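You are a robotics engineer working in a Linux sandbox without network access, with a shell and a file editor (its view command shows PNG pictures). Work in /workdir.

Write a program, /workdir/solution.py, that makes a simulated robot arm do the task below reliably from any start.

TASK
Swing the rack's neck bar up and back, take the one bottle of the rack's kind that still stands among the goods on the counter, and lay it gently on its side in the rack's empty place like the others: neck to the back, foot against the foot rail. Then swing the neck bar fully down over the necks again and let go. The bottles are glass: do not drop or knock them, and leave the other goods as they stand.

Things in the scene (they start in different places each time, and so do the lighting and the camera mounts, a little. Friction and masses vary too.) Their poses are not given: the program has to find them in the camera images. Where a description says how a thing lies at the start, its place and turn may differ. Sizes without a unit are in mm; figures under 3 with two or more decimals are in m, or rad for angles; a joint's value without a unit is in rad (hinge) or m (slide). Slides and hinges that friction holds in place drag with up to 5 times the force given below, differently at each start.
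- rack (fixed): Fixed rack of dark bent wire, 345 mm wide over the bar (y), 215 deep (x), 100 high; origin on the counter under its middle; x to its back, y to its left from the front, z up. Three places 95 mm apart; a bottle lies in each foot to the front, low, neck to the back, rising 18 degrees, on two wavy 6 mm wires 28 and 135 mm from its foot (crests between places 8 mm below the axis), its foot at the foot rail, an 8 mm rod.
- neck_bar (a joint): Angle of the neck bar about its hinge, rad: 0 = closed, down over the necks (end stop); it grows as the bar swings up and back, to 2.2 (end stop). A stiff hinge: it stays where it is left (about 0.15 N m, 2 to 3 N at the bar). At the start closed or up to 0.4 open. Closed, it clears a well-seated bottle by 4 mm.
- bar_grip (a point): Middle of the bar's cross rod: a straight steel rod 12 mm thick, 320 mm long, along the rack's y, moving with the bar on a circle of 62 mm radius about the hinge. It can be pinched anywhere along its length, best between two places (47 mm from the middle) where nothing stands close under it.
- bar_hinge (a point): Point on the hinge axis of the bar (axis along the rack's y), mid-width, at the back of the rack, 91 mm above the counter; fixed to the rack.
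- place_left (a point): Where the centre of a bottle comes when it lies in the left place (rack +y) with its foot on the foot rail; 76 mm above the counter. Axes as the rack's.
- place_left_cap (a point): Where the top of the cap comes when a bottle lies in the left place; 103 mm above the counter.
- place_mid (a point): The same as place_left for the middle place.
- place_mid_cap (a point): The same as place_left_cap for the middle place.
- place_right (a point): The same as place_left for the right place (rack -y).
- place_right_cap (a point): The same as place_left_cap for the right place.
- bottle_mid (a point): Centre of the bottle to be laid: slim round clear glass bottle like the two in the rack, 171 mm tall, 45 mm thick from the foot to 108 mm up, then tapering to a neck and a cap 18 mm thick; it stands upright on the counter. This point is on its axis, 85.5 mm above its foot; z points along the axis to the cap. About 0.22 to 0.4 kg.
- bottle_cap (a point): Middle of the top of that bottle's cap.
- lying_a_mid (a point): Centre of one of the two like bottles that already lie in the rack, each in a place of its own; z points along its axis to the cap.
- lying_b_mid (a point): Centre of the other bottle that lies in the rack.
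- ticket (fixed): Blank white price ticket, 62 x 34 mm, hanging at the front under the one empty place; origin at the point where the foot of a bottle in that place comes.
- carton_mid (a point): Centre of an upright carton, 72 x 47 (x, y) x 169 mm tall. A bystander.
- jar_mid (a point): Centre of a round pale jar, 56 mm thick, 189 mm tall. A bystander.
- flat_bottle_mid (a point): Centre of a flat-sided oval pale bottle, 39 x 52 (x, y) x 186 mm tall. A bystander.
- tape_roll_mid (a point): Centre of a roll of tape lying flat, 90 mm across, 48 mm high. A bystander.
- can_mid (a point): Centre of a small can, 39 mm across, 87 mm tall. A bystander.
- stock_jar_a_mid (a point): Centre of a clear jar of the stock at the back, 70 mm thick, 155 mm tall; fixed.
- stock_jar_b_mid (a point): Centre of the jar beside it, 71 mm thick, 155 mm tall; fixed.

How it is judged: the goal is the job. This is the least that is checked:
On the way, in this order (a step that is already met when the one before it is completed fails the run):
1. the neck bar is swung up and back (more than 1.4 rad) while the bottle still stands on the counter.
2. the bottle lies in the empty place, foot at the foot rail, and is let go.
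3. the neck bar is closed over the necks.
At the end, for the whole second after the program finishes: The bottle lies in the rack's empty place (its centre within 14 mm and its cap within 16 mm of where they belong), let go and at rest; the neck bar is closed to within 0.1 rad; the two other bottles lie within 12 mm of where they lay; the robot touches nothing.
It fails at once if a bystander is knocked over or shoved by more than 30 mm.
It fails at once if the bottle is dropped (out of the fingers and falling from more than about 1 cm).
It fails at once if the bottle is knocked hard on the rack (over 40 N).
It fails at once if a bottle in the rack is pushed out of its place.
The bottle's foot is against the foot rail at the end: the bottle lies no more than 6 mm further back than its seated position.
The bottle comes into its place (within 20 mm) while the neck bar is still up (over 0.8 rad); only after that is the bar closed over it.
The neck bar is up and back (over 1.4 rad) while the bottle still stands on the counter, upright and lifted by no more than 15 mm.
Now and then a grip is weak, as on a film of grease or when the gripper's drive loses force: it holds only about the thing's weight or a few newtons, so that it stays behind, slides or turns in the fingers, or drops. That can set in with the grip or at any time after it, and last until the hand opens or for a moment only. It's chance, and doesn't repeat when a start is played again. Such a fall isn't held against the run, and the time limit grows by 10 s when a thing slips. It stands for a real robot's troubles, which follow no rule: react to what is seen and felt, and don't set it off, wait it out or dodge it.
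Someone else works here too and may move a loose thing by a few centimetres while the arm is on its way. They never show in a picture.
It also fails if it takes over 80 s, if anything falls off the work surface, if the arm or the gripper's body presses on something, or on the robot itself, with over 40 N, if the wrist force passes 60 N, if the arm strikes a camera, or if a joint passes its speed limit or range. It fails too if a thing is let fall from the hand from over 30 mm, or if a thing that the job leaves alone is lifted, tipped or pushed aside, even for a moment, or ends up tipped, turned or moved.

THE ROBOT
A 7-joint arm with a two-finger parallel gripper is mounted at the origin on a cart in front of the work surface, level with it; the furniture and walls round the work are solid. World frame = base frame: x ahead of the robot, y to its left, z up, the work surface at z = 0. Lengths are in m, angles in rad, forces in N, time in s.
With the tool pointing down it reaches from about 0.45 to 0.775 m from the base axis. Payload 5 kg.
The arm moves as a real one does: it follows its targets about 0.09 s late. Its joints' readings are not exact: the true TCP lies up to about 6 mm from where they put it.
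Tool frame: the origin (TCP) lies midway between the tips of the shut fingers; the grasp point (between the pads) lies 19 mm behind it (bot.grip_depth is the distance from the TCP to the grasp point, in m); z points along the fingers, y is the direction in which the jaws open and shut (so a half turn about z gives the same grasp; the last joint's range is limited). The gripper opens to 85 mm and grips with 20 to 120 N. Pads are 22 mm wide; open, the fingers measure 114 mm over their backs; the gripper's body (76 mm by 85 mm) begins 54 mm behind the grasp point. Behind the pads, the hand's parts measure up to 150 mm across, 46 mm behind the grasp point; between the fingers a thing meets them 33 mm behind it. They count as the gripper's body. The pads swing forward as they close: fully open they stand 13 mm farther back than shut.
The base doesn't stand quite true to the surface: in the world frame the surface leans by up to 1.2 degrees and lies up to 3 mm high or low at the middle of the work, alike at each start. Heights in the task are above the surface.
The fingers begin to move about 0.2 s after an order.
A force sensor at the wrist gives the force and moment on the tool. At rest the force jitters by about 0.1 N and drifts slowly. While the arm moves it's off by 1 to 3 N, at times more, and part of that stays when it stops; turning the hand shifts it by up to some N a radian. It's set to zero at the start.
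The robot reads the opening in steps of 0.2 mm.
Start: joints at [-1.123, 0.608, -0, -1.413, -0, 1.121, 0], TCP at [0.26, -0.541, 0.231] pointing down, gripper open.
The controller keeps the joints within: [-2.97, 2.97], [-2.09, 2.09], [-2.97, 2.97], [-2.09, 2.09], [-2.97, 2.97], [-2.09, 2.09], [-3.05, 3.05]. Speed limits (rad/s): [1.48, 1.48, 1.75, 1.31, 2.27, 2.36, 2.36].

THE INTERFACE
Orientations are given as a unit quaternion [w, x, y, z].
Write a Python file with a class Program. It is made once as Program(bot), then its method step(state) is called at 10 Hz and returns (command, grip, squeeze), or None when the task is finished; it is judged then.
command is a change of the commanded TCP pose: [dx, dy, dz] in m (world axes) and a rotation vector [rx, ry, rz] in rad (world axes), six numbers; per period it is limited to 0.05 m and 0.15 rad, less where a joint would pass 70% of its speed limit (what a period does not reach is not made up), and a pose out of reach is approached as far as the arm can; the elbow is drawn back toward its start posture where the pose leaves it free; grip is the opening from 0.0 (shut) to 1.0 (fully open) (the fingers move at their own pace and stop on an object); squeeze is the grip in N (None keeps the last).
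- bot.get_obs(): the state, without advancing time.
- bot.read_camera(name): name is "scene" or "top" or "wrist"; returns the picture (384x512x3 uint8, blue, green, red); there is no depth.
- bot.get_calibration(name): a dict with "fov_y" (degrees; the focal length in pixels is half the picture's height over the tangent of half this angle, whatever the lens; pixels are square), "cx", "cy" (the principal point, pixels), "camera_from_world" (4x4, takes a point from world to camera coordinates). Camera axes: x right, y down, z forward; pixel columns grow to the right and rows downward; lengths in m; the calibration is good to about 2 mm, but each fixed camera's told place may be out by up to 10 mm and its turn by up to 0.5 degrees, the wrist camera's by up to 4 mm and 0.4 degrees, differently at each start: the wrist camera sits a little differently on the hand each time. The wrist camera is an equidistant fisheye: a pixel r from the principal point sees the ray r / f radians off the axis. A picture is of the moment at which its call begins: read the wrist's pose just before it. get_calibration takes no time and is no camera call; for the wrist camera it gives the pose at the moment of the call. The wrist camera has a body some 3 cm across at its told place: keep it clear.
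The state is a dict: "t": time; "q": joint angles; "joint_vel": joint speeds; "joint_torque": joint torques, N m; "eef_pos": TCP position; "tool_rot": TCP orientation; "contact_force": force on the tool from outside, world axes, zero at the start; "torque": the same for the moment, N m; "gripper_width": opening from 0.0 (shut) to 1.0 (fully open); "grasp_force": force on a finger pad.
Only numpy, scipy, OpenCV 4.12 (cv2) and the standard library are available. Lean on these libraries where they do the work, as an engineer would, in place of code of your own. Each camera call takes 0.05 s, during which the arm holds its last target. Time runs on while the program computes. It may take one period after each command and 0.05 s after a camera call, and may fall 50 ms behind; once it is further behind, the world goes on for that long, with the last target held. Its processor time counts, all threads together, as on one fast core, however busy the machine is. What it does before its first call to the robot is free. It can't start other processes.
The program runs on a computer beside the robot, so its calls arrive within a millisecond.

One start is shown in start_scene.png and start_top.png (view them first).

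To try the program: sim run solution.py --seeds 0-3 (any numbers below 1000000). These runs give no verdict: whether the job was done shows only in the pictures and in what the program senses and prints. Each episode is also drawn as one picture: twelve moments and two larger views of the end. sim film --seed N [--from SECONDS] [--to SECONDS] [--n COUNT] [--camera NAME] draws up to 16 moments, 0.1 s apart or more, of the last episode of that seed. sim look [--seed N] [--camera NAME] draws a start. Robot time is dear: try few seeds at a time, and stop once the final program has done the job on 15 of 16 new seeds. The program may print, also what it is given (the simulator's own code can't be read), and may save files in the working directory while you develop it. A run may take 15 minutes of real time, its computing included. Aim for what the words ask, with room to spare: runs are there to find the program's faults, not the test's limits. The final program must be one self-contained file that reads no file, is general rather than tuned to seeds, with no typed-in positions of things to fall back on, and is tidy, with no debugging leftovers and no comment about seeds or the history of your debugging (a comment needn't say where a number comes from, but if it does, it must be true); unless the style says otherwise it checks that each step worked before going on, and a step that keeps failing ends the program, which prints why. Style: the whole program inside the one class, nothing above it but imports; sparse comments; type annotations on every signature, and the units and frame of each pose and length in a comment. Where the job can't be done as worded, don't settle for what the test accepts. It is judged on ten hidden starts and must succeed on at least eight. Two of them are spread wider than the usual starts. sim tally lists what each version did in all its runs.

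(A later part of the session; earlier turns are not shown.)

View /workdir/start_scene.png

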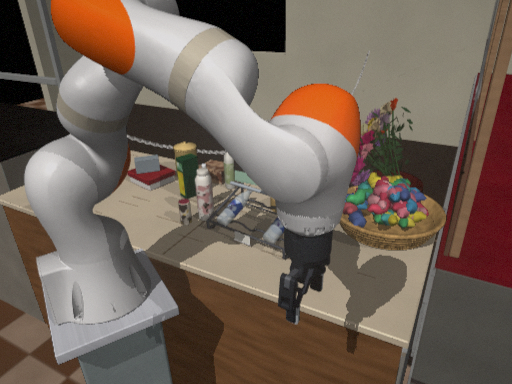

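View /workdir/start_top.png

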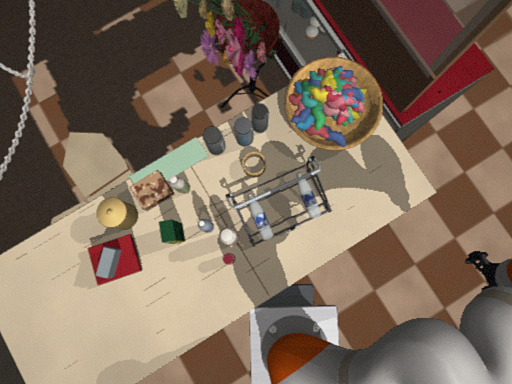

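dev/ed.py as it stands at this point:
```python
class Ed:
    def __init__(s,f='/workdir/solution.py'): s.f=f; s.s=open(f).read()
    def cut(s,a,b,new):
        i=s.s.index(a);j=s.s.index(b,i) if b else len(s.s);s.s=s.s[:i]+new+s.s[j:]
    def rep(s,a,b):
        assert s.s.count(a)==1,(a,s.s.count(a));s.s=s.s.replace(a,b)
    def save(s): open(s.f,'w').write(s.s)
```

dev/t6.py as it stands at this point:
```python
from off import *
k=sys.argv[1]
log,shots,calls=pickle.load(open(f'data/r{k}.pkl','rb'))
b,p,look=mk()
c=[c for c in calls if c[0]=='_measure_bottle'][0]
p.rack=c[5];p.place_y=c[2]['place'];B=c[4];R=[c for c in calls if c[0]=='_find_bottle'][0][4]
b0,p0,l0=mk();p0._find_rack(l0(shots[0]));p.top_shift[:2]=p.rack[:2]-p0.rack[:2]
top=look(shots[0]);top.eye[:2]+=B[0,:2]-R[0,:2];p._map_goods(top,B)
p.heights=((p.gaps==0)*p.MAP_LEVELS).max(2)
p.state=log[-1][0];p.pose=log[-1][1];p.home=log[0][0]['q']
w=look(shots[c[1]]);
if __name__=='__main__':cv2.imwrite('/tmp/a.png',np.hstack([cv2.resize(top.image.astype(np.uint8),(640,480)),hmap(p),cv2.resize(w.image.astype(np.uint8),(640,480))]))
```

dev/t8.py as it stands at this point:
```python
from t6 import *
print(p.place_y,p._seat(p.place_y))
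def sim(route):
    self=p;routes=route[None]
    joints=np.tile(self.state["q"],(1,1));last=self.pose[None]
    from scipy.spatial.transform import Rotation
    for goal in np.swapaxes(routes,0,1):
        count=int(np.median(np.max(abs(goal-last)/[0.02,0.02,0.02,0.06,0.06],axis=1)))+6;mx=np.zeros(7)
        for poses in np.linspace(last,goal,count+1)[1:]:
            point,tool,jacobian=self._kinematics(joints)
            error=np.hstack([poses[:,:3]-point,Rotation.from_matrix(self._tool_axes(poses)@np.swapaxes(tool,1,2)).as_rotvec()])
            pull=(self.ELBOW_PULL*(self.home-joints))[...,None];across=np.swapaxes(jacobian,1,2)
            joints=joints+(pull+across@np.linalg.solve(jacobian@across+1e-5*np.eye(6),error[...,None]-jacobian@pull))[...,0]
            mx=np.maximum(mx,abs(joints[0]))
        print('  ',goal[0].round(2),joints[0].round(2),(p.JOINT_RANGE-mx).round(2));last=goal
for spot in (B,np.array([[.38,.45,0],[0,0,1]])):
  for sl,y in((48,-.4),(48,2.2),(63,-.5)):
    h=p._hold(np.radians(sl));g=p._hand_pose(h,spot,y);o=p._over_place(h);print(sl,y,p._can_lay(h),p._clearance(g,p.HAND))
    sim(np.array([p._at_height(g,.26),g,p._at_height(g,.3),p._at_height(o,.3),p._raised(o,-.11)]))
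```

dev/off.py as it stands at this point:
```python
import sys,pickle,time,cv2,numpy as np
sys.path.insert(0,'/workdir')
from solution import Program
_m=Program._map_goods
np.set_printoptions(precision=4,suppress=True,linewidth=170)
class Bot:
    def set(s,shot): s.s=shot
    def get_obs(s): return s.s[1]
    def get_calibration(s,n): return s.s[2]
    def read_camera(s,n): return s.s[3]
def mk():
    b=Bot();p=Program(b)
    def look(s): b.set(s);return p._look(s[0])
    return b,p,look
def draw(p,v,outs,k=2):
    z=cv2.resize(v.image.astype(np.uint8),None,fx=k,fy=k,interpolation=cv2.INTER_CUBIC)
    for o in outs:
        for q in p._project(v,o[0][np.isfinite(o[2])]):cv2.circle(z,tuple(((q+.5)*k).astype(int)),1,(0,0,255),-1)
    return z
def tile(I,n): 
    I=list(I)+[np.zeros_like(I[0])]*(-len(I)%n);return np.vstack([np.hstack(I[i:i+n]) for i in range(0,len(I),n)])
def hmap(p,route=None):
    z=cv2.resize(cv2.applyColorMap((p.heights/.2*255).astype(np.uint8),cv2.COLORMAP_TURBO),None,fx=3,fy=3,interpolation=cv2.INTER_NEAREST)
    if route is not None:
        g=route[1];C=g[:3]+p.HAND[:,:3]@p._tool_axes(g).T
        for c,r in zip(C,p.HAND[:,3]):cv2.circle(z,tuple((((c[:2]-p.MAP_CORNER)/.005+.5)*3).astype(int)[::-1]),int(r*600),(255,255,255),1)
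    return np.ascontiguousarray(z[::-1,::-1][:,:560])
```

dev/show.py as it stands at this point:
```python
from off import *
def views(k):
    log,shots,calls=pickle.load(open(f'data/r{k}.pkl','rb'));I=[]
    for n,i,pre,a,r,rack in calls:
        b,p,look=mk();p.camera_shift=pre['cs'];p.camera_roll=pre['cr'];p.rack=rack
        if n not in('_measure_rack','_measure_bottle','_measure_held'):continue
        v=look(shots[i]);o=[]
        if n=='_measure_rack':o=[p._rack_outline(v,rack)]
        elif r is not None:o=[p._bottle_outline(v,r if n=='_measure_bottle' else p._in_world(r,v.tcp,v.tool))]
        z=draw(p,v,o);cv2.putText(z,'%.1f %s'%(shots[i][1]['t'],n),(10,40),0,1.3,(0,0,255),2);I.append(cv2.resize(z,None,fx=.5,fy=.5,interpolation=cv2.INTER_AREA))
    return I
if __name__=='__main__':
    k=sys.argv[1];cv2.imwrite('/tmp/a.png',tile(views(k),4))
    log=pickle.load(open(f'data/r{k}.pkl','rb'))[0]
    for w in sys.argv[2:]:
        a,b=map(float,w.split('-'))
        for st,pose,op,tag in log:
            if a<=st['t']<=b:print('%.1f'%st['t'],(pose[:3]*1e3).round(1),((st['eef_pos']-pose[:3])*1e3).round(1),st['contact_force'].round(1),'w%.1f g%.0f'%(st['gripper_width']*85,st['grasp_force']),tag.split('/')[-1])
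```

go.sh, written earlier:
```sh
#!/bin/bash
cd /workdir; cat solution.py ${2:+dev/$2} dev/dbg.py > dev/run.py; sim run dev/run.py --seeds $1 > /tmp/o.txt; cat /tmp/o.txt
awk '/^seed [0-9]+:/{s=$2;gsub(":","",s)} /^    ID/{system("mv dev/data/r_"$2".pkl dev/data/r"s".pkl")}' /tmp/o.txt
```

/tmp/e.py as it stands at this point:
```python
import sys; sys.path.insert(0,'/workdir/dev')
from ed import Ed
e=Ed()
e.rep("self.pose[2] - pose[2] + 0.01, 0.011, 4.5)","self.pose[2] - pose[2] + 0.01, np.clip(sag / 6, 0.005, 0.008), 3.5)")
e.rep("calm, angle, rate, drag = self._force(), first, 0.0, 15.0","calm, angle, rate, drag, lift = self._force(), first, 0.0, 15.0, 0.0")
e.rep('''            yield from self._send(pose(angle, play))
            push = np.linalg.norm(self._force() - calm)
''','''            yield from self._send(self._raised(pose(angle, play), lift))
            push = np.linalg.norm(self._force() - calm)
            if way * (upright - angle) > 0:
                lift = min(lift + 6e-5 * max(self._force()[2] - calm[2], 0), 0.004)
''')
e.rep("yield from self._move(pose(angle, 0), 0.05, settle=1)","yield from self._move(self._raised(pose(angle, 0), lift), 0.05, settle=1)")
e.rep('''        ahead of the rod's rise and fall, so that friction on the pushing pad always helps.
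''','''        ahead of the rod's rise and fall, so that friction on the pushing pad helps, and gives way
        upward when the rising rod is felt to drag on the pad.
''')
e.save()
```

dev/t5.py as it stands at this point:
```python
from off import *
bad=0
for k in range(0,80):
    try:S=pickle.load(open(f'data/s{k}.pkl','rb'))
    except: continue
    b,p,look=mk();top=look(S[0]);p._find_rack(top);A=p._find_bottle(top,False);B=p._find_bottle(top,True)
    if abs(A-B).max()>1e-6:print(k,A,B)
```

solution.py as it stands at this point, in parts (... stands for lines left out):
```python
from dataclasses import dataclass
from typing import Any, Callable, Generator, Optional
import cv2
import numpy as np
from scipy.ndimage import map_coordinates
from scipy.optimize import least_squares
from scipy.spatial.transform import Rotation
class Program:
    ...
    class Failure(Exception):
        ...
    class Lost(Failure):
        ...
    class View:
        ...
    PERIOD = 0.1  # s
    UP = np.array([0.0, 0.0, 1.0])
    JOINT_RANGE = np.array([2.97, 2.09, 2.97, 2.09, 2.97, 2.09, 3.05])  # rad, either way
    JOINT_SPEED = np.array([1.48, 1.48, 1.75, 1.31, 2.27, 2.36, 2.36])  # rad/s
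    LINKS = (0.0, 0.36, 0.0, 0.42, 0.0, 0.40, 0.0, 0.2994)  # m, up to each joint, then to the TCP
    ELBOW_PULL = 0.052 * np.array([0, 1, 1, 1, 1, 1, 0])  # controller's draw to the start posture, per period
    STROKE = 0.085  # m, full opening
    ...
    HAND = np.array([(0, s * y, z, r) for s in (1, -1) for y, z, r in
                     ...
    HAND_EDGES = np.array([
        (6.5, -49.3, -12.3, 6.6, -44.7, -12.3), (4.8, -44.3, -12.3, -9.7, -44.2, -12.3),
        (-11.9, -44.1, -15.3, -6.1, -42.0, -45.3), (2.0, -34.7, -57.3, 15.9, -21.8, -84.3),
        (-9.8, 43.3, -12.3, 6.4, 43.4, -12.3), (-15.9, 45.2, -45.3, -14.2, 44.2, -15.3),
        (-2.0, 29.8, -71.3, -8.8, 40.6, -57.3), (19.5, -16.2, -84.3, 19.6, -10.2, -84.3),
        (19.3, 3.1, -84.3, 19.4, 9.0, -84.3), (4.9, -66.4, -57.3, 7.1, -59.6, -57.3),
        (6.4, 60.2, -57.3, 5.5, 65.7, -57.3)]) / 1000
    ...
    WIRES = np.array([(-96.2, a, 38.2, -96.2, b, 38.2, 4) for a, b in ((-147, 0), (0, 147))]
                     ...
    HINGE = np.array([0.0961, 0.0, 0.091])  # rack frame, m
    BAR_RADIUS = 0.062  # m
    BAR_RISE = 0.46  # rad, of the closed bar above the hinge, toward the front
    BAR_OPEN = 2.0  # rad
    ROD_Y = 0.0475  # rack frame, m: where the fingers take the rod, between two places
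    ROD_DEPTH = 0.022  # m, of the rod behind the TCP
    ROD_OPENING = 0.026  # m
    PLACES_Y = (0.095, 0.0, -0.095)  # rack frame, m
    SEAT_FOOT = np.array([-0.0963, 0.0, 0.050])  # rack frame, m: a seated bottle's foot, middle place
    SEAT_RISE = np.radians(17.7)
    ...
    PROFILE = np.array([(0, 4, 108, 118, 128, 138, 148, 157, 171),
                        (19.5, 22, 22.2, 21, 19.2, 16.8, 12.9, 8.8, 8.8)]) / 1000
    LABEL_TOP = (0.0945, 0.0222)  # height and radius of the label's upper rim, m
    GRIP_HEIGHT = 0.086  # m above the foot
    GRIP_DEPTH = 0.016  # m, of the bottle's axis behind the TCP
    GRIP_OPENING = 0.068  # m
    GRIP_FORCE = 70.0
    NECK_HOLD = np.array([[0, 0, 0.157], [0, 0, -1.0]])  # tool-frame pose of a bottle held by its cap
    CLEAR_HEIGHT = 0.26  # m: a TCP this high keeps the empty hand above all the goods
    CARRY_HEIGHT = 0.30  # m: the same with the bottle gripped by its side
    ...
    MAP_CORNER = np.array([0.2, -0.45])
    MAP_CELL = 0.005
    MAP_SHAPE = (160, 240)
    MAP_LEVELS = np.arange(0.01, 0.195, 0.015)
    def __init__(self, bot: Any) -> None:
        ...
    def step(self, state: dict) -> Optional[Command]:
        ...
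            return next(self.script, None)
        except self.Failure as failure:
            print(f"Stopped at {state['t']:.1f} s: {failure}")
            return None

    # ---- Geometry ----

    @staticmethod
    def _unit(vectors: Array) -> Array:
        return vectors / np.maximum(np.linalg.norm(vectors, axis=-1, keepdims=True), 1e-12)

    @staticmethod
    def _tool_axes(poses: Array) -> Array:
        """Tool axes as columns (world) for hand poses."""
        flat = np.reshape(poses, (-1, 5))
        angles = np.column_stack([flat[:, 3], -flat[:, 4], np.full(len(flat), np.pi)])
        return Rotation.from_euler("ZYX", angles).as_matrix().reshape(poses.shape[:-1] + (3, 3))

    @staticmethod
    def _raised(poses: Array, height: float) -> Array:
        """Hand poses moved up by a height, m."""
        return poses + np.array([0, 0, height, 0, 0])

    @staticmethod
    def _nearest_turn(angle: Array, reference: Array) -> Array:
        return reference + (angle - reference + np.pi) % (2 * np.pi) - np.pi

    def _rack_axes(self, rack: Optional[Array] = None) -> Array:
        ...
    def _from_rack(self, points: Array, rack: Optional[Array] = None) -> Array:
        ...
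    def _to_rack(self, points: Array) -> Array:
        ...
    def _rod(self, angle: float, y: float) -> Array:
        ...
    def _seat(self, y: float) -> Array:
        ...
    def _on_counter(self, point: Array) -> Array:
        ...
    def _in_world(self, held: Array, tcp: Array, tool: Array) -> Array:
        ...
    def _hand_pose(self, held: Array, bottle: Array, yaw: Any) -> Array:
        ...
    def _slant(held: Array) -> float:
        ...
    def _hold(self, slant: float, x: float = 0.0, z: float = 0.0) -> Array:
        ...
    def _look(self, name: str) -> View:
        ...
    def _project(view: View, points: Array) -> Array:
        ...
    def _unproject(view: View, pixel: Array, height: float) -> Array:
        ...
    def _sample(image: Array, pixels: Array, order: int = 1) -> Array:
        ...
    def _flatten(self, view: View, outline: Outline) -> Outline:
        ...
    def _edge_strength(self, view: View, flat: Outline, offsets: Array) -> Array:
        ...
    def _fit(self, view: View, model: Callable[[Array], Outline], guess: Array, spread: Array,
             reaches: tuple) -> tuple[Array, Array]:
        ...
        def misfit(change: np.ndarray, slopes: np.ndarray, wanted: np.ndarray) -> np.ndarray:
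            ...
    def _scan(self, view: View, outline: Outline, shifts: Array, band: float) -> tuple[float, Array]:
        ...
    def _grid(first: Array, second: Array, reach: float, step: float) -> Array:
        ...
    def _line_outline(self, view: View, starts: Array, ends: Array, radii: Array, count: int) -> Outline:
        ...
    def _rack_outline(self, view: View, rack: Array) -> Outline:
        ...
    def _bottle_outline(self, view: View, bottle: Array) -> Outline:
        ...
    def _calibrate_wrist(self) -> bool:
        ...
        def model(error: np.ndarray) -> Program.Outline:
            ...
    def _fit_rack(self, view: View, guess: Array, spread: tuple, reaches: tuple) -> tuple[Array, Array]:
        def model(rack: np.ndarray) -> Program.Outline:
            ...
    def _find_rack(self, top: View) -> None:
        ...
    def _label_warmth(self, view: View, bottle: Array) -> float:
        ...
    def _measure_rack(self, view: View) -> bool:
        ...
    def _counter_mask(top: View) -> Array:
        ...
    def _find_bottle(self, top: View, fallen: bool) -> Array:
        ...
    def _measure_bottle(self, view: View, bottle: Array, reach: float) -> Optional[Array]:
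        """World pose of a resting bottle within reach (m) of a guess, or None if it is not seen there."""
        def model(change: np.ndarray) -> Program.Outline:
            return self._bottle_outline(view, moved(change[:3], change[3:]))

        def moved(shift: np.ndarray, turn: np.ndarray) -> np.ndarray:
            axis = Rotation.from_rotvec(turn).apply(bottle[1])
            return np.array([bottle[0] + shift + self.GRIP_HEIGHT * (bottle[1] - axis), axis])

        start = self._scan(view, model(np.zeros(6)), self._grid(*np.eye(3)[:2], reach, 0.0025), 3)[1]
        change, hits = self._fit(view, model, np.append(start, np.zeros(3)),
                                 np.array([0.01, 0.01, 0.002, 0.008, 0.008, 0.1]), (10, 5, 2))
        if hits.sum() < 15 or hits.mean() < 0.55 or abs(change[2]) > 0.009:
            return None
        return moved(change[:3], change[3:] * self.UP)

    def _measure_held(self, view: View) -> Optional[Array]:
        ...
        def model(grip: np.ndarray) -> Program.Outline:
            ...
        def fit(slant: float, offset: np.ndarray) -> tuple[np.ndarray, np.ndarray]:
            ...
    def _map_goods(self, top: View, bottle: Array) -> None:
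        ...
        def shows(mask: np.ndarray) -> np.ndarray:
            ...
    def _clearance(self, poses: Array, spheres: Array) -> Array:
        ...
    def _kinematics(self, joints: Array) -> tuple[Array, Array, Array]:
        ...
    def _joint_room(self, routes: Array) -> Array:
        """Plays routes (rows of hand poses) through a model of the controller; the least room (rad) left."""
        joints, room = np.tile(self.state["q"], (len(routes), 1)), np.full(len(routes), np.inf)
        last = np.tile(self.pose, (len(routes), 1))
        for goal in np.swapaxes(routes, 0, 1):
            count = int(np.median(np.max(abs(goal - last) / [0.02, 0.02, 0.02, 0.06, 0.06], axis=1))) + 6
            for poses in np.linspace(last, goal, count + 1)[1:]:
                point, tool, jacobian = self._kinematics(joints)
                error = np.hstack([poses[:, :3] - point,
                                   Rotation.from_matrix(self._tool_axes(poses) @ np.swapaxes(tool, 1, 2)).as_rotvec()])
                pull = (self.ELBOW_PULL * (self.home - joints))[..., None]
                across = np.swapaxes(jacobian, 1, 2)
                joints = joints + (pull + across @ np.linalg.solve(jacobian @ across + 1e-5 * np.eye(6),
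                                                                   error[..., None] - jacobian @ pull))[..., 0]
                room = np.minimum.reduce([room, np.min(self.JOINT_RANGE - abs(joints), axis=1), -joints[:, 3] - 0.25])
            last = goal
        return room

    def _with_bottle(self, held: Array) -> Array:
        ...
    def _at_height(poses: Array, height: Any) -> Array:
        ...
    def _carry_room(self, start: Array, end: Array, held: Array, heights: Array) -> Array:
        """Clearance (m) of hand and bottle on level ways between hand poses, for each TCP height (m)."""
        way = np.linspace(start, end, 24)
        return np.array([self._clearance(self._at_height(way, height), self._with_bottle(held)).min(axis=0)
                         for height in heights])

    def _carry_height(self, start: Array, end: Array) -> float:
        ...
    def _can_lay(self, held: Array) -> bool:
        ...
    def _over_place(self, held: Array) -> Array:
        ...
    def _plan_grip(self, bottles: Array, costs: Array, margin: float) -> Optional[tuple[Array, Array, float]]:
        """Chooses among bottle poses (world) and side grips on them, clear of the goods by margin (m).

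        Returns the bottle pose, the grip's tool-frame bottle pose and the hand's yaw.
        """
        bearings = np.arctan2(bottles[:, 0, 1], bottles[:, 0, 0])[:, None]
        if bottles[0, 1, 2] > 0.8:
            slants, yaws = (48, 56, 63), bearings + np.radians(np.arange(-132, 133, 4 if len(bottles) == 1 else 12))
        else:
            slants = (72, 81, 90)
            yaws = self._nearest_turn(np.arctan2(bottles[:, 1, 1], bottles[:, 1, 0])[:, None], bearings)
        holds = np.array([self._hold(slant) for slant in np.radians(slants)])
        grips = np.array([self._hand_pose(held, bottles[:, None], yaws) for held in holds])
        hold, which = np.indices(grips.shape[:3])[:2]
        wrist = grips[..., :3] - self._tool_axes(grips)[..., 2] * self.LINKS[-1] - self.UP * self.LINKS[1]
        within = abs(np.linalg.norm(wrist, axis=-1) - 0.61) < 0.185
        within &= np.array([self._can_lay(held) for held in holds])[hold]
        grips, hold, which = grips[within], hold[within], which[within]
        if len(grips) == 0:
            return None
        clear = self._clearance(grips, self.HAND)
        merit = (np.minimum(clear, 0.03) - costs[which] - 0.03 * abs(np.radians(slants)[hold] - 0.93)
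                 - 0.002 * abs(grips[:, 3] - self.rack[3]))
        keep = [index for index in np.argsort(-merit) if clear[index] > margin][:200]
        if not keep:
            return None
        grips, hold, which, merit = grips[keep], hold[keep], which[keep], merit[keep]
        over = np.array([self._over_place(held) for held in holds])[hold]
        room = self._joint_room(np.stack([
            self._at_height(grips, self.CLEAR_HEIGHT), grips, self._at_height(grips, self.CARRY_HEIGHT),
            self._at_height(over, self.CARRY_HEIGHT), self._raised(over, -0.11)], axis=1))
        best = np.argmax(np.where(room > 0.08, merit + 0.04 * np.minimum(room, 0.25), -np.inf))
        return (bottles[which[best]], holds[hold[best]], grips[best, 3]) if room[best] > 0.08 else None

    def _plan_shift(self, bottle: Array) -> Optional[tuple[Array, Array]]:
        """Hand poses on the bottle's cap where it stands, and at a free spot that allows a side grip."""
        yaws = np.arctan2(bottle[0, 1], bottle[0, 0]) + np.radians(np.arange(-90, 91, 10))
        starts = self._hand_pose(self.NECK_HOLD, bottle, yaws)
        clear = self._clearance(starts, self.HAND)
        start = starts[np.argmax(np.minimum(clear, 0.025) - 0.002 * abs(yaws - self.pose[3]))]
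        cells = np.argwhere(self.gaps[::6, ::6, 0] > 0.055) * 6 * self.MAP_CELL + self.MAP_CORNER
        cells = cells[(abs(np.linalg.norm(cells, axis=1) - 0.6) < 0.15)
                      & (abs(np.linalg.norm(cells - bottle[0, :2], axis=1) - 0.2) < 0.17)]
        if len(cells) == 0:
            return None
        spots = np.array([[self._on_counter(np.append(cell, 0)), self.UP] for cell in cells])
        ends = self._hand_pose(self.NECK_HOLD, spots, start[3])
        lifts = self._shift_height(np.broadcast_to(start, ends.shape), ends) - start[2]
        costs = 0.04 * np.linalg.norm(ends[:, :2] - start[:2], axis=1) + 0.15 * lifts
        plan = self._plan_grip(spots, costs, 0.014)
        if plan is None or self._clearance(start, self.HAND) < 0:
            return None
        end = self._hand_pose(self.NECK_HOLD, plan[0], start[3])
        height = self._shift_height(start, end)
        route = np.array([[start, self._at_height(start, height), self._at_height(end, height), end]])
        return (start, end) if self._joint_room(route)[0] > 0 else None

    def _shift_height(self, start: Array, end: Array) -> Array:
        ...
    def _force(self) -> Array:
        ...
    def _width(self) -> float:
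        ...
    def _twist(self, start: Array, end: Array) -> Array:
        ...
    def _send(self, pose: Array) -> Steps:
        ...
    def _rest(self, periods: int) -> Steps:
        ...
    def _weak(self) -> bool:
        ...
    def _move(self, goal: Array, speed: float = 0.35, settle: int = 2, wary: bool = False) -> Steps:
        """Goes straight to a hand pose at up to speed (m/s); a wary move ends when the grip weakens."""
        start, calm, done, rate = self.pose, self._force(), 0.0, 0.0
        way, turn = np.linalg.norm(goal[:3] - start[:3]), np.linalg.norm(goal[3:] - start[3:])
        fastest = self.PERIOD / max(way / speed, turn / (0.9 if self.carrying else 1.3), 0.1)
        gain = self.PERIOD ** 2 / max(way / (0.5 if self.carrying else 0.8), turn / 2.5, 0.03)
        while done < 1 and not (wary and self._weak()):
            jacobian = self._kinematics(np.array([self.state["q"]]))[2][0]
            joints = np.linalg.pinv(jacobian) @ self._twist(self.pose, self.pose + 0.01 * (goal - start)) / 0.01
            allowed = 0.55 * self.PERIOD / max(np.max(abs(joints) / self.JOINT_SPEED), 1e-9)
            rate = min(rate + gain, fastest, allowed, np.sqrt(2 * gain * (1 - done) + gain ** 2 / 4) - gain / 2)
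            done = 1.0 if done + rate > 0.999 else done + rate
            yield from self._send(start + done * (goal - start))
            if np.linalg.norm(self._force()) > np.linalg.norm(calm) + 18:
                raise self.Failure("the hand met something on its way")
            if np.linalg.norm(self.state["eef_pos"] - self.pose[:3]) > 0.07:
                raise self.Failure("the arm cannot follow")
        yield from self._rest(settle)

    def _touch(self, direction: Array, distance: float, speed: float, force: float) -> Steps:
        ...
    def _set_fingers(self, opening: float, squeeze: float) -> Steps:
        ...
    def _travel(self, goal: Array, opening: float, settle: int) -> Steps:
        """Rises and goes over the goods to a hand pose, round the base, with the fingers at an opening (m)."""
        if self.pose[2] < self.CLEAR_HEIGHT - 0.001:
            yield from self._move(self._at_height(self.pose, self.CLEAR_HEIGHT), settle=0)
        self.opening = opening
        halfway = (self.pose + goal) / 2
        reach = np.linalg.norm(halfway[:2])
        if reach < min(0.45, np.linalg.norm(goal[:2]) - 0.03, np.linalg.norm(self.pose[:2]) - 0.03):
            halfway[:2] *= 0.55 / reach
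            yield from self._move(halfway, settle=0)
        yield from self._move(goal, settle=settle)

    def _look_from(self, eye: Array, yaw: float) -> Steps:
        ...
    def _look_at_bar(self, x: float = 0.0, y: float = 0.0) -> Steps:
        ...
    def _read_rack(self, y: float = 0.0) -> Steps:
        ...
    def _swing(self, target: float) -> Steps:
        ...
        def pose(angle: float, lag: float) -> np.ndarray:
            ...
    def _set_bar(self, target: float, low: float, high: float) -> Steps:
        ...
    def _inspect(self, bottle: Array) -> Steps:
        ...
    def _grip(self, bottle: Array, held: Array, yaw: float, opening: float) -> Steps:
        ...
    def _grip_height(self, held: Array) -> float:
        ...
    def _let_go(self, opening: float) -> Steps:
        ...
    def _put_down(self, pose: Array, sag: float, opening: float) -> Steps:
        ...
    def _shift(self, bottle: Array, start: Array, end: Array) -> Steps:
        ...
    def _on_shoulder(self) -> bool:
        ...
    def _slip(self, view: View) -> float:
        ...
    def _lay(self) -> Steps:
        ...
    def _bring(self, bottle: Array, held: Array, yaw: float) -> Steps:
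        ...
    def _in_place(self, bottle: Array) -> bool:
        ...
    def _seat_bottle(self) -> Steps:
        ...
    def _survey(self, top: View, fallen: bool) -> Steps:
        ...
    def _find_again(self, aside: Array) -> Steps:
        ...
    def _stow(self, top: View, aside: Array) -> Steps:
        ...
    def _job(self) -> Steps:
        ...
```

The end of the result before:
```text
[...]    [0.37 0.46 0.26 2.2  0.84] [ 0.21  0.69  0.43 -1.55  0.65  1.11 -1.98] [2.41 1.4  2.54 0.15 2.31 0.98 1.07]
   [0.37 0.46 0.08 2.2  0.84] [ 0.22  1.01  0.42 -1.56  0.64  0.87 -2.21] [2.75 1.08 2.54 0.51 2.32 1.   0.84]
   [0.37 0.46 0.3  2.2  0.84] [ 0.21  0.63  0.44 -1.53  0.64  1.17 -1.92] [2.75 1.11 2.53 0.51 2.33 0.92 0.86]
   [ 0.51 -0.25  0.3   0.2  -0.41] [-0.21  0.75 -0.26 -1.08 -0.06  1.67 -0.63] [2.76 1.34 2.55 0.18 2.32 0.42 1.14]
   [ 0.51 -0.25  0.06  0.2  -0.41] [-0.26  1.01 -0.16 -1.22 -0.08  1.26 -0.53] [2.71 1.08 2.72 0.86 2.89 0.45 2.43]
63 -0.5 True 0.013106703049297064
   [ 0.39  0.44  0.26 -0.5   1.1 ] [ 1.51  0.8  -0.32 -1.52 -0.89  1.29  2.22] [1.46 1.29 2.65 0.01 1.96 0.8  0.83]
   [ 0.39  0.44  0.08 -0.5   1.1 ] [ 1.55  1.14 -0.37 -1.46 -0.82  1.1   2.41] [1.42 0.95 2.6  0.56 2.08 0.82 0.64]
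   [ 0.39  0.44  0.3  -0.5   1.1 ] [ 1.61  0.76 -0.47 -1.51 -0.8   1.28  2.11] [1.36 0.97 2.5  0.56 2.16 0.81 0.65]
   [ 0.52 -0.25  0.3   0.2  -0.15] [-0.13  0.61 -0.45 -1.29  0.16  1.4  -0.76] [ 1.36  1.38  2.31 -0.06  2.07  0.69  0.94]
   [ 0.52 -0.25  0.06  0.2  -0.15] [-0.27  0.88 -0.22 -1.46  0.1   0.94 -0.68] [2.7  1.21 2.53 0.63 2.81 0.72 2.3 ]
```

```bash
cd /workdir/dev && cat > /tmp/e.py <<'E'
import sys; sys.path.insert(0,'/workdir/dev')
from ed import Ed
e=Ed()
e.rep('''    @staticmethod
    def _nearest_turn''','''    @staticmethod
    def _between(start: Array, end: Array, shares: Array) -> Array:
        """Hand poses at shares of the way from start to end, which curves round the base to spare the elbow."""
        shares = shares.reshape((-1,) + (1,) * start.ndim)
        poses = start + shares * (end - start)
        first, last = start[..., :2] @ [1, 1j], end[..., :2] @ [1, 1j]
        level = first * (last / first) ** shares[..., 0]
        poses[..., 0], poses[..., 1] = level.real, level.imag
        return poses

    @staticmethod
    def _nearest_turn''')
e.rep("for poses in np.linspace(last, goal, count + 1)[1:]:","for poses in self._between(last, goal, np.linspace(0, 1, count + 1)[1:]):")
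e.rep("way = np.linspace(start, end, 24)","way = self._between(start, end, np.linspace(0, 1, 30))")
e.rep('"""Goes straight to a hand pose at up','"""Goes to a hand pose at up')
e.rep('''        way, turn = np.linalg.norm(goal[:3] - start[:3]), np.linalg.norm(goal[3:] - start[3:])
''','''        strides = np.diff(self._between(start, goal, np.linspace(0, 1, 9)), axis=0)
        way, turn = np.linalg.norm(strides[:, :3], axis=1).sum(), np.linalg.norm(goal[3:] - start[3:])
''')
e.rep('''            joints = np.linalg.pinv(jacobian) @ self._twist(self.pose, self.pose + 0.01 * (goal - start)) / 0.01
''','''            ahead = self._between(start, goal, np.array([done, done + 0.01]))
            joints = np.linalg.pinv(jacobian) @ self._twist(*ahead) / 0.01
''')
e.rep("yield from self._send(start + done * (goal - start))","yield from self._send(self._between(start, goal, np.array([done]))[0])")
e.cut("        halfway = (self.pose + goal) / 2","        yield from self._move(goal, settle=settle)","")
e.rep("Rises and goes over the goods to a hand pose, round the base, with","Rises and goes over the goods to a hand pose, with")
e.cut("        keep = [index for index in np.argsort(-merit)","    def _plan_shift",'''        ranked = [index for index in np.argsort(-merit) if clear[index] > margin]
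        overs = np.array([self._over_place(held) for held in holds])[hold]
        for first in range(0, min(len(ranked), 1200), 200):
            batch = np.array(ranked[first:first + 200])
            grip, over = grips[batch], overs[batch]
            room = self._joint_room(np.stack([
                self._at_height(grip, self.CLEAR_HEIGHT), grip, self._at_height(grip, self.CARRY_HEIGHT),
                self._at_height(over, self.CARRY_HEIGHT), self._raised(over, -0.11)], axis=1))
            if room.max() > 0.08:
                best = batch[np.argmax(np.where(room > 0.08, merit[batch] + 0.04 * np.minimum(room, 0.25), -np.inf))]
                return bottles[which[best]], holds[hold[best]], grips[best, 3]
        return None

''')
e.save()
E
python3 /tmp/e.py; awk 'length>120' ../solution.py; cat > t8.py <<'E'
from t6 import *
t=time.time();print(p._plan_grip(B[None],np.zeros(1),.007),time.time()-t);print(p._plan_shift(B),time.time()-t)
E
python3 t8.py 201
cat > t9.py <<'E'
from off import *
import os
n=0;T=0;bad=0;rng=np.random.default_rng(0);tot=0
for k in range(80):
    if not os.path.exists(f'data/s{k}.pkl'):continue
    b,p,look=mk();S=pickle.load(open(f'data/s{k}.pkl','rb'));top=look(S[0])
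    p._find_rack(top);B0=p._find_bottle(top,False)
    p._map_goods(top,B0);p.rack[6]=1.95;p.home=S[0][1]['q']
    for place in p.PLACES_Y:
        p.place_y=place;B=B0.copy()
        if place==0:
            a=rng.uniform(0,7);B[0,:2]+=.028*np.array([np.cos(a),np.sin(a)])
            c=np.rint((B[0,:2]-p.MAP_CORNER)/.005).astype(int)
            if p.gaps[c[0],c[1],0]<.03:B=B0
        p.state={'q':np.array([ 0.4543,0.5329,0.0597,-1.376,-0.0321,1.2336,-0.0607])};p.pose=np.array([.52,.28,.29,.577,0]);t=time.time()
        plan=p._plan_grip(B[None],np.zeros(1),.007);sh=None;tot+=1
        if plan is None:
            sh=p._plan_shift(B);n+=1
            if sh is not None: plan=p._plan_grip(np.array([[[*sh[1][:2],0],[0,0,1]]]),np.zeros(1),.007)
        T=max(T,time.time()-t)
        if plan is None: bad+=1;print(k,place,p.rack[:4],B[0],sh,p._plan_grip(B[None],np.zeros(1),-.002))
print(tot,n,bad,T)
E
python3 t9.py
```

```text
None 0.0692145824432373
(array([0.3556, 0.2678, 0.1548, 0.9947, 0.    ]), array([0.2   , 0.54  , 0.1524, 0.9947, 0.    ])) 0.3485109806060791
234 66 0 0.24206757545471191
```

```bash
cd /workdir; sim run solution.py --seeds 201,300-306 | grep -v "drawn\|printed"
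```

```text
seed 201: ran (60.7 s, 0.7 s of it while the program computed)
  peaks (forces smoothed over 0.04 s; joint_speed as a share of its limit): {'wrist_N': 17.61, 'joint_speed': 0.68}
    The bottle lies in the rack and the neck bar is closed.
seed 300: ran (43.37 s, 0.47 s of it while the program computed)
  peaks (forces smoothed over 0.04 s; joint_speed as a share of its limit): {'wrist_N': 18.4, 'joint_speed': 0.65}; upsets: ['bottle was moved 15 mm at 15.6 s']
    The bottle lies in the rack and the neck bar is closed.
seed 301: ran (46.03 s, 0.62 s of it while the program computed)
  peaks (forces smoothed over 0.04 s; joint_speed as a share of its limit): {'wrist_N': 17.5, 'joint_speed': 0.62}; upsets: ['bottle was moved 23 mm at 16.9 s']
    The bottle lies in the rack and the neck bar is closed.
seed 302: ran (45.56 s, 0.46 s of it while the program computed)
  peaks (forces smoothed over 0.04 s; joint_speed as a share of its limit): {'wrist_N': 17.08, 'joint_speed': 0.68}; upsets: ['bottle was moved 35 mm at 15.8 s']
    The bottle lies in the rack and the neck bar is closed.
seed 303: ran (41.56 s, 0.46 s of it while the program computed)
  peaks (forces smoothed over 0.04 s; joint_speed as a share of its limit): {'wrist_N': 17.05, 'joint_speed': 0.64}
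    The bottle lies in the rack and the neck bar is closed.
seed 304: ran (67.99 s, 0.74 s of it while the program computed)
  peaks (forces smoothed over 0.04 s; joint_speed as a share of its limit): {'wrist_N': 17.14, 'joint_speed': 0.66}
    The cap slips in the fingers: setting the bottle down for a new grip.
    Looking again: the bottle is not in its place.
    The bottle lies in the rack and the neck bar is closed.
seed 305: ran (42.07 s, 0.52 s of it while the program computed)
  peaks (forces smoothed over 0.04 s; joint_speed as a share of its limit): {'wrist_N': 18.75, 'joint_speed': 0.63}; upsets: ['bottle was moved 32 mm at 12.5 s']
    The bottle lies in the rack and the neck bar is closed.
seed 306: ran (43.01 s, 0.36 s of it while the program computed)
  peaks (forces smoothed over 0.04 s; joint_speed as a share of its limit): {'wrist_N': 17.71, 'joint_speed': 0.65}; upsets: ['bottle was moved 31 mm at 12.5 s']
    The bottle lies in the rack and the neck bar is closed.
8 run
```

```bash
cd /workdir/dev; ./go.sh 304 | grep -v "calib"; python3 show.py 304
```

View /tmp/a.png

```text
seed 304: ran (55.54 s, 0.74 s of it while the program computed)
  peaks (forces smoothed over 0.04 s; joint_speed as a share of its limit): {'wrist_N': 18.79, 'joint_speed': 0.67}
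  printed:
    3.8 _measure_rack (True, ([ 0.5243, -0.0156,  0.0007, -0.135 , -0.0157, -0.0032,  0.0935]), (0))
    3.8-9.8 _swing
    11.4 _measure_rack (True, ([ 0.5244, -0.0152,  0.0011, -0.136 , -0.0178, -0.0017,  1.9731]), (0))
    11.4 _find_bottle [[0.5579 0.2331 0.0004] [0.     0.     1.    ]]
    13.0 _measure_bottle (([0.5578, 0.2347, 0.0007]), ([-0. ,  1.6,  0.3]), np.int64(0))
    13.0 _plan_grip None
    13.0 _plan_grip (([ 0.38  ,  0.42  , -0.0033]), 48, -24, (0))
    13.0 _plan_shift (([ 0.5578,  0.2347,  0.1577, -0.2999,  0.    ]), ([ 0.38  ,  0.42  ,  0.1537, -0.2999,  0.    ]))
    15.3 _measure_bottle (([0.5581, 0.2361, 0.001 ]), ([0.3, 1.4, 0.2]), np.int64(0))
    16.6 _measure_bottle (([0.5586, 0.2362, 0.0017]), ([0.5, 0.1, 0.7]), np.int64(0))
    17.4 _measure_bottle (([0.5584, 0.2361, 0.0091]), ([0.2, 0. , 0.1]), np.int64(0))
    22.6 _touch [-0. -0. -1.] True went 13.5 [-0.0849 -1.3609  7.2006]
    20.9-26.1 _put_down
    13.0-26.1 _shift
    26.1 _plan_grip (([ 0.38  ,  0.42  , -0.0014]), 56, -28, (0))
    28.9 _measure_bottle (([ 0.3808,  0.4198, -0.0018]), ([ 0.8, -0.2, -0.5]), np.int64(0))
    29.8 _measure_bottle (([ 0.3811,  0.4205, -0.0015]), ([0.2, 0.7, 0.4]), np.int64(0))
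    31.1 _measure_held (55.4, ([-0.6, -0.6,  1.5]), np.int64(0))
    31.7 _measure_held (55.3, ([-0.8, -0.4,  2.1]), np.int64(0))
    33.3 _measure_held (55.5, ([-0.8, -0.3,  2.3]), np.int64(0))
    36.3 _measure_held (55.0, ([-0.6, -0.7,  1.9]), np.int64(0))
    refit 0
    38.1 _measure_held (54.7, ([-0.4, -0.5,  1.3]), np.int64(0))
    38.8 _touch [-0. -0. -1.] True went 4.2 [-1.7719  0.9347 -0.3653]
    40.2 _touch [-0.9401  0.129  -0.3156] True went 5.6 [ 7.6497 -0.9769  1.2726]
    41.3 _touch [-0. -0. -1.] True went 0.6 [ 7.1431 -1.1048  1.4037]
    26.1-42.1 _bring
    45.0 _measure_rack (True, ([ 0.5239, -0.0159,  0.0003, -0.1354, -0.013 , -0.0022,  1.965 ]), (0))
    45.0 _measure_bottle (([ 0.4186, -0.0953,  0.0571]), ([3.5, 1.5, 7.8]), np.int64(0))
    45.0-52.3 _swing
    54.1 _measure_rack (True, ([ 0.5242, -0.0149,  0.0008, -0.1349, -0.0138, -0.0007, -0.0036]), (0))
    The bottle lies in the rack and the neck bar is closed.
    ID 0.09283
seed 304 drawn, picture: /workdir/pics/film_170_304.png
1 run
```

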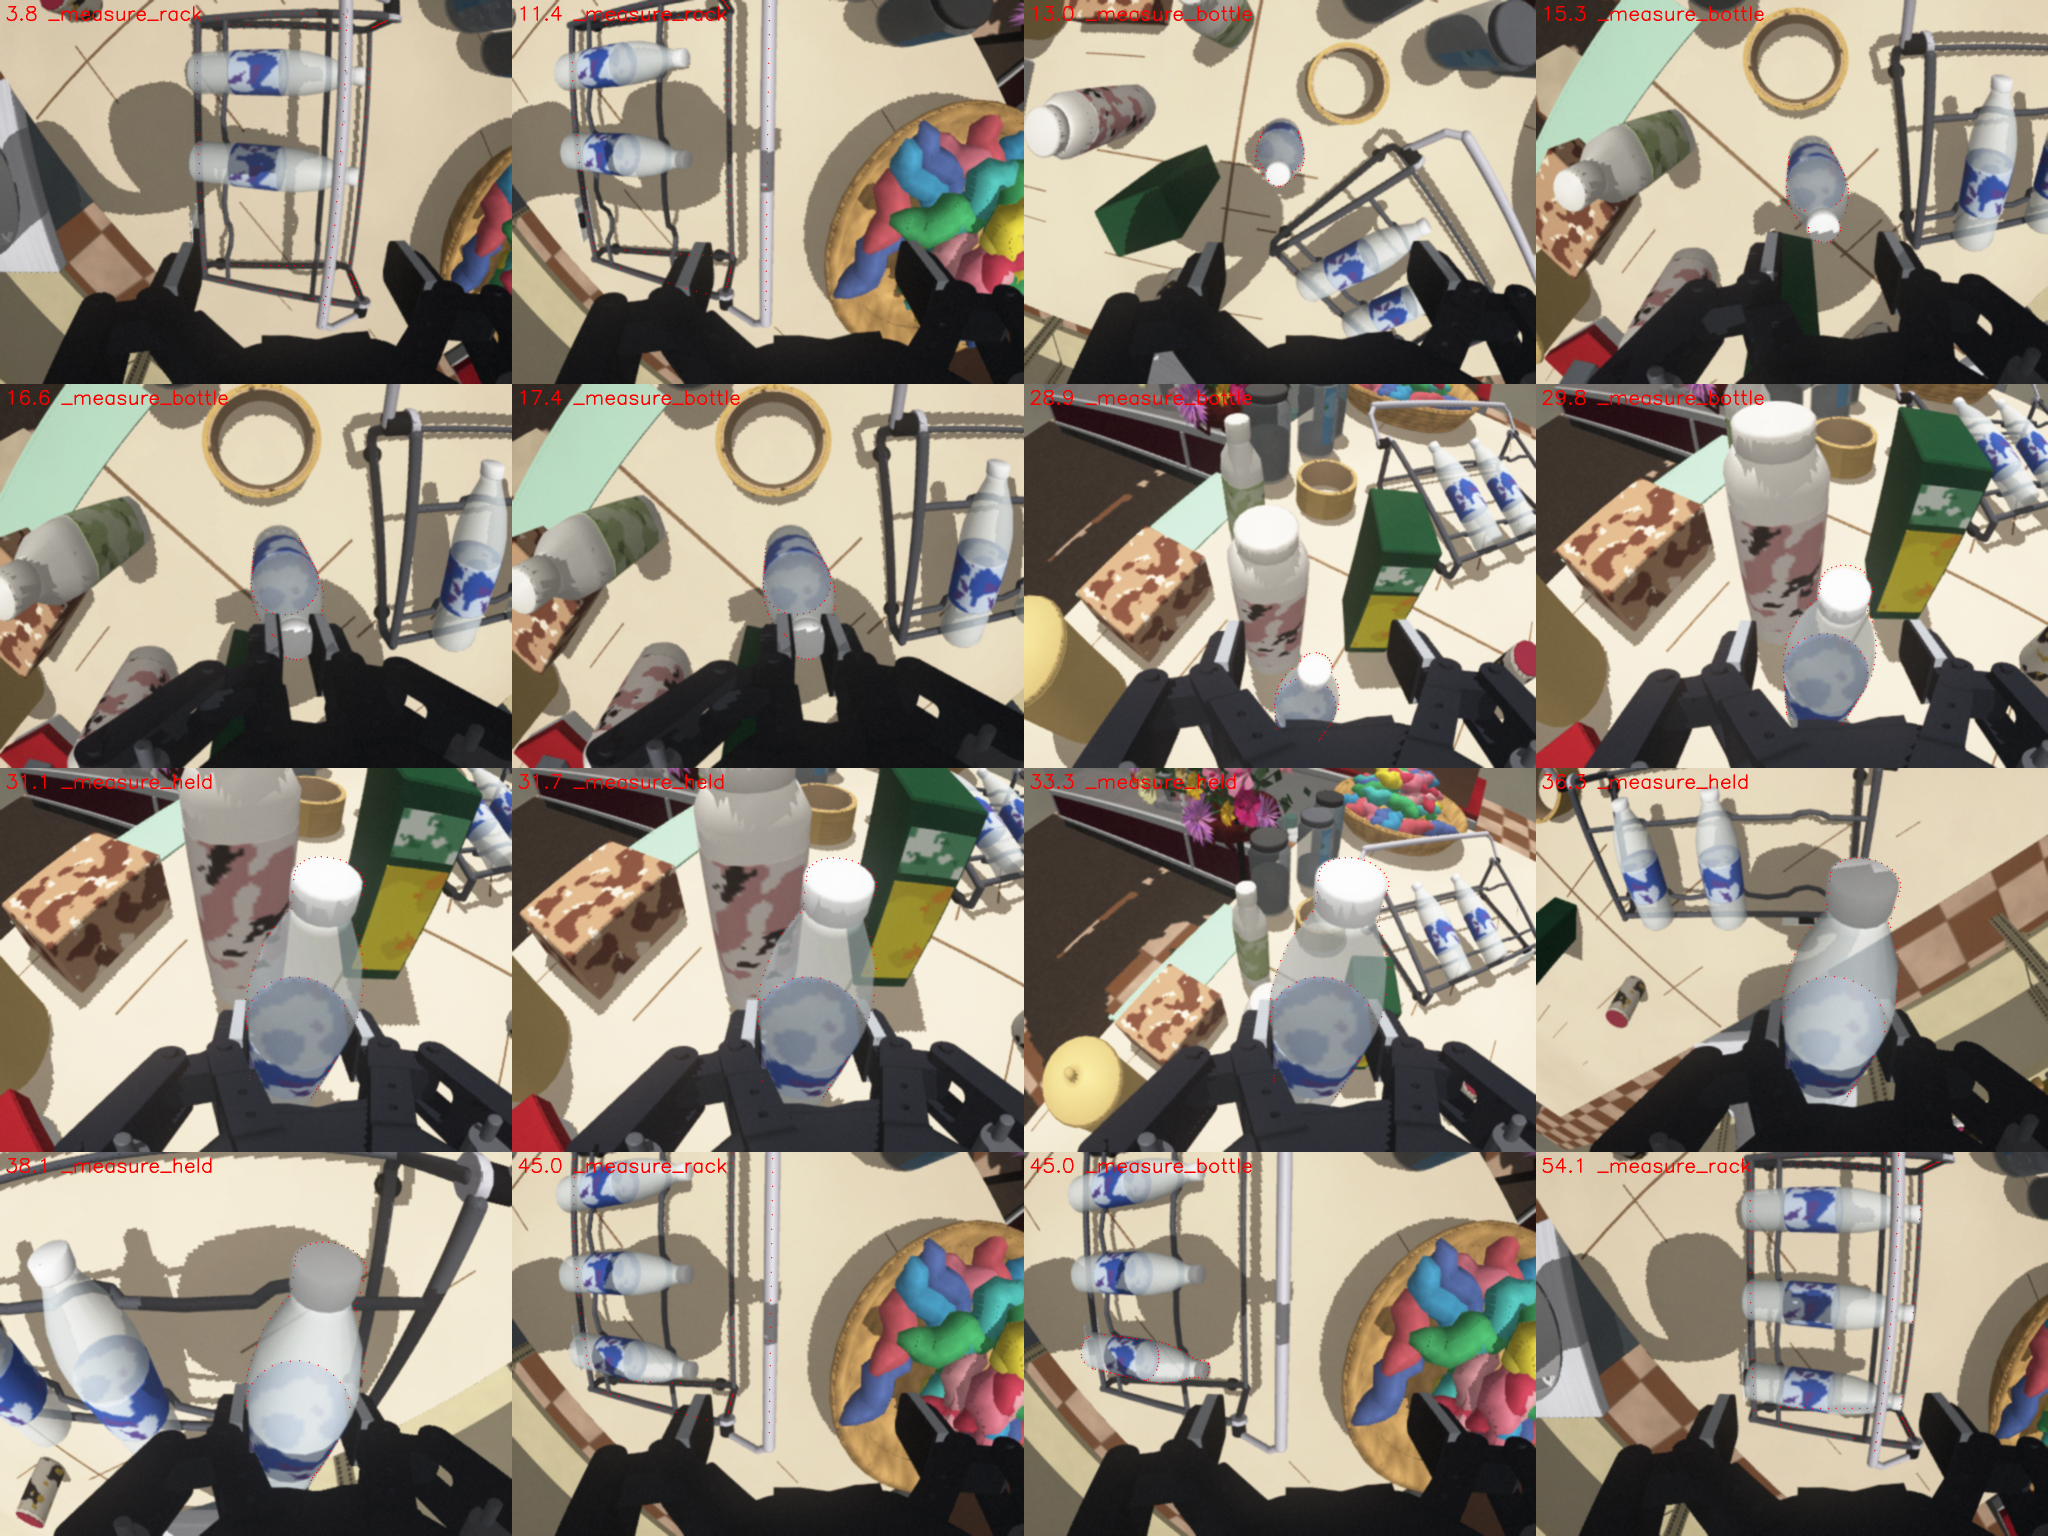

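```bash
cd /workdir/dev; cat > t10.py <<'E'
import pickle,glob,numpy as np
for f in sorted(glob.glob('data/r[0-9]*.pkl')):
    log,shots,calls=pickle.load(open(f,'rb'))
    L=[(st,pose,tag) for st,pose,op,tag in log if tag.startswith('_shift')]
    if not L: continue
    i=[k for k,l in enumerate(L) if '_set_fingers' in l[2]][0]
    print(f,[round(float(l[0]['contact_force'][2]),1) for l in L[i-2:i+20]])
    M=[c for c in calls if c[0]=='_measure_bottle' and c[3][1]==.003]
    print('   ',[None if c[4] is None else round(c[4][0,2]*1e3,1) for c in M])
for f in sorted(glob.glob('data/r[0-9]*.pkl')):
    log,shots,calls=pickle.load(open(f,'rb'))
    print(f,[None if c[4] is None else ((c[4]-c[3][0])[0]*1e3).round(1) for c in calls if c[0]=='_measure_bottle' and .2<c[3][0][1,2]<.5])
E
python3 t10.py; cd ..; sim tally | tail -8
```

```text
data/r0.pkl [-1.1, -0.2, -0.2, -0.3, -0.1, -0.2, 3.0, 4.1, 4.3, -3.3, -3.4, -2.6, -2.7, -3.1, -3.2, -3.2, -4.1, -4.1, -4.3, -3.4, -3.4, -2.7]
    [np.float64(1.5), np.float64(9.1)]
data/r1.pkl [-0.4, -0.2, -0.0, -0.0, -0.1, -0.2, 6.1, 6.0, 5.8, -4.6, -4.1, -3.2, -3.6, -3.7, -4.2, -3.9, -3.3, -3.4, -3.0, -2.9, -3.1, -2.6]
    []
data/r105.pkl [-1.2, -0.0, 0.0, -0.2, -0.0, -0.1, 6.2, 6.3, 6.3, -4.1, -3.7, -3.3, -3.5, -3.6, -3.8, -4.0, -4.0, -4.0, -3.7, -3.8, -3.5, -3.9]
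    [np.float64(1.6), np.float64(9.7)]
data/r107.pkl [-0.3, -0.5, 0.1, 0.2, -0.1, 0.2, 6.1, 9.2, 9.2, -3.3, -3.5, -2.9, -3.0, -3.5, -3.4, -3.3, -3.3, -2.7, -2.7, -2.7, -2.9, -3.3]
    [np.float64(-1.3), np.float64(6.3)]
data/r14.pkl [-0.6, -0.8, -0.2, -0.1, -0.0, -0.1, 3.4, 4.7, 4.5, -4.1, -3.6, -2.9, -3.5, -3.9, -3.9, -3.6, -3.5, -3.1, -4.0, -4.1, -4.2, -3.1]
    []
data/r25.pkl [-0.0, 0.2, 0.5, 0.6, 0.5, 0.3, 4.2, 4.4, 4.4, -3.4, -3.2, -2.2, -2.7, -2.8, -2.7, -2.7, -3.6, -3.6, -3.8, -3.5, -4.3, -2.9]
    [np.float64(3.8), np.float64(11.4)]
data/r304.pkl [-0.7, -0.3, -0.1, -0.0, 0.0, -0.1, 5.5, 5.5, 5.6, -3.9, -3.1, -2.9, -3.0, -3.2, -3.2, -3.4, -3.9, -4.5, -4.5, -5.0, -3.5, -2.8]
    [np.float64(1.7), np.float64(9.1)]
data/r4.pkl [-0.0, -0.1, 0.3, 0.5, 0.2, 0.3, 4.7, 5.8, 6.1, -3.2, -3.2, -2.7, -2.5, -2.8, -2.8, -2.8, -3.0, -3.6, -2.9, -2.4, -3.4, -2.9]
    [np.float64(0.3), np.float64(8.3)]
data/r47.pkl [-1.1, -0.2, -0.3, -0.0, -0.3, -0.0, 4.5, 4.0, 4.1, -3.9, -3.8, -2.8, -2.9, -3.3, -3.7, -3.2, -4.6, -4.9, -5.5, -5.3, -3.5, -4.6]
    [np.float64(-0.3), np.float64(7.1)]
data/r70.pkl [-0.8, -0.3, -0.1, -0.1, 0.1, -0.2, 5.3, 4.7, 4.7, -4.3, -3.7, -3.6, -3.1, -3.4, -3.5, -3.6, -4.3, -4.8, -3.6, -4.2, -3.3, -3.6]
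    [np.float64(3.7), np.float64(10.5)]
data/r0.pkl [array([-0.8, -0.2, -0.5])]
data/r1.pkl [array([1.2, 0.7, 2.6])]
data/r105.pkl [array([-0.5, -0.5, -0.2])]
data/r106.pkl [array([0.2, 0.2, 0.1])]
data/r107.pkl [array([ 0.3, -0.7,  0.1])]
data/r13.pkl []
data/r14.pkl [array([-0.8, -0.5, -0.8])]
data/r201.pkl []
data/r203.pkl [array([-0.3, -0.7, -0.1])]
data/r21.pkl [array([-0.4, -0.6, -0.1])]
data/r25.pkl [array([-0. , -1.1,  0. ])]
data/r304.pkl [array([-0.7, -1.1, -0.2])]
data/r4.pkl [array([-1. ,  0.7, -0.6])]
data/r43.pkl [array([0.4, 0. , 1.4])]
data/r45.pkl [array([0.2, 0.8, 1.5])]
data/r47.pkl [array([2.8, 0.9, 5.9])]
data/r5.pkl [array([-0.3,  0.4, -0.1])]
data/r6.pkl [array([4.4, 1. , 1.5]), array([-5.8,  0.6, -2.7]), array([1. , 0. , 0.5]), array([-0.1,  0.1, -0. ])]
data/r70.pkl [array([-0.2, -0.4, -0.1])]
data/r8.pkl []
version 16, dev/run.py: 1 runs, on seeds 21; peak wrist force 17 N, highest fall 1 mm, largest shift of a thing to be left alone 0 mm
version 17, dev/run.py: 1 runs, on seeds 6; peak wrist force 18 N, highest fall 1 mm, largest shift of a thing to be left alone 0 mm
version 18, solution.py: 10 runs, on seeds 100-109; peak wrist force 32 N, highest fall 1 mm, largest shift of a thing to be left alone 0 mm
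version 19, dev/run.py: 3 runs, on seeds 105-107; peak wrist force 32 N, highest fall 1 mm, largest shift of a thing to be left alone 0 mm
version 20, dev/run.py: 4 runs, on seeds 106-107,201,203; peak wrist force 26 N, highest fall 1 mm, largest shift of a thing to be left alone 0 mm
version 21, solution.py: 8 runs, on seeds 200-207; peak wrist force 25 N, highest fall 1 mm, largest shift of a thing to be left alone 0 mm
version 22, solution.py as it stands: 8 runs, on seeds 201,300-306; peak wrist force 19 N, highest fall 1 mm, largest shift of a thing to be left alone 0 mm
version 23, dev/run.py: 1 runs, on seeds 304; peak wrist force 19 N, highest fall 0 mm, largest shift of a thing to be left alone 0 mm
```

```bash
cd /workdir/dev && cat > /tmp/e.py <<'E'
import sys; sys.path.insert(0,'/workdir/dev')
from ed import Ed
e=Ed()
e.rep("abs(change[2]) > 0.009:","abs(change[2]) > (0.009 if bottle[1, 2] > 0.8 else 0.018):")
e.save()
E
python3 /tmp/e.py; cd ..; awk 'length>120' solution.py; sim run solution.py --seeds 400-407 | grep -v "drawn\|printed"
```

```text
seed 400: ran (42.57 s, 0.42 s of it while the program computed)
  peaks (forces smoothed over 0.04 s; joint_speed as a share of its limit): {'wrist_N': 20.18, 'joint_speed': 0.65}
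    The bottle lies in the rack and the neck bar is closed.
seed 401: ran (66.73 s, 0.88 s of it while the program computed)
  peaks (forces smoothed over 0.04 s; joint_speed as a share of its limit): {'wrist_N': 18.87, 'joint_speed': 0.69}; upsets: ['bottle was moved 19 mm at 14.9 s']
    The cap slips in the fingers: setting the bottle down for a new grip.
    The cap slips in the fingers: setting the bottle down for a new grip.
    The bottle lies in the rack and the neck bar is closed.
seed 402: ran (41.84 s, 0.29 s of it while the program computed)
  peaks (forces smoothed over 0.04 s; joint_speed as a share of its limit): {'wrist_N': 21.41, 'joint_speed': 0.66}; upsets: ['bottle was moved 20 mm at 4.7 s']
    The bottle lies in the rack and the neck bar is closed.
seed 403: ran (45.02 s, 0.52 s of it while the program computed)
  peaks (forces smoothed over 0.04 s; joint_speed as a share of its limit): {'wrist_N': 18.01, 'joint_speed': 0.68}; upsets: ['bottle was moved 28 mm at 16.0 s']
    The bottle lies in the rack and the neck bar is closed.
seed 404: ran (44.84 s, 0.44 s of it while the program computed)
  peaks (forces smoothed over 0.04 s; joint_speed as a share of its limit): {'wrist_N': 17.32, 'joint_speed': 0.61}; upsets: ['bottle was moved 27 mm at 15.9 s']
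    The bottle lies in the rack and the neck bar is closed.
seed 405: ran (44.74 s, 0.39 s of it while the program computed)
  peaks (forces smoothed over 0.04 s; joint_speed as a share of its limit): {'wrist_N': 21.71, 'joint_speed': 0.65}
    The bottle lies in the rack and the neck bar is closed.
seed 406: ran (43.38 s, 0.53 s of it while the program computed)
  peaks (forces smoothed over 0.04 s; joint_speed as a share of its limit): {'wrist_N': 20.8, 'joint_speed': 0.62}
    The bottle lies in the rack and the neck bar is closed.
seed 407: ran (42.6 s, 0.45 s of it while the program computed)
  peaks (forces smoothed over 0.04 s; joint_speed as a share of its limit): {'wrist_N': 17.33, 'joint_speed': 0.63}
    The bottle lies in the rack and the neck bar is closed.
8 run
```

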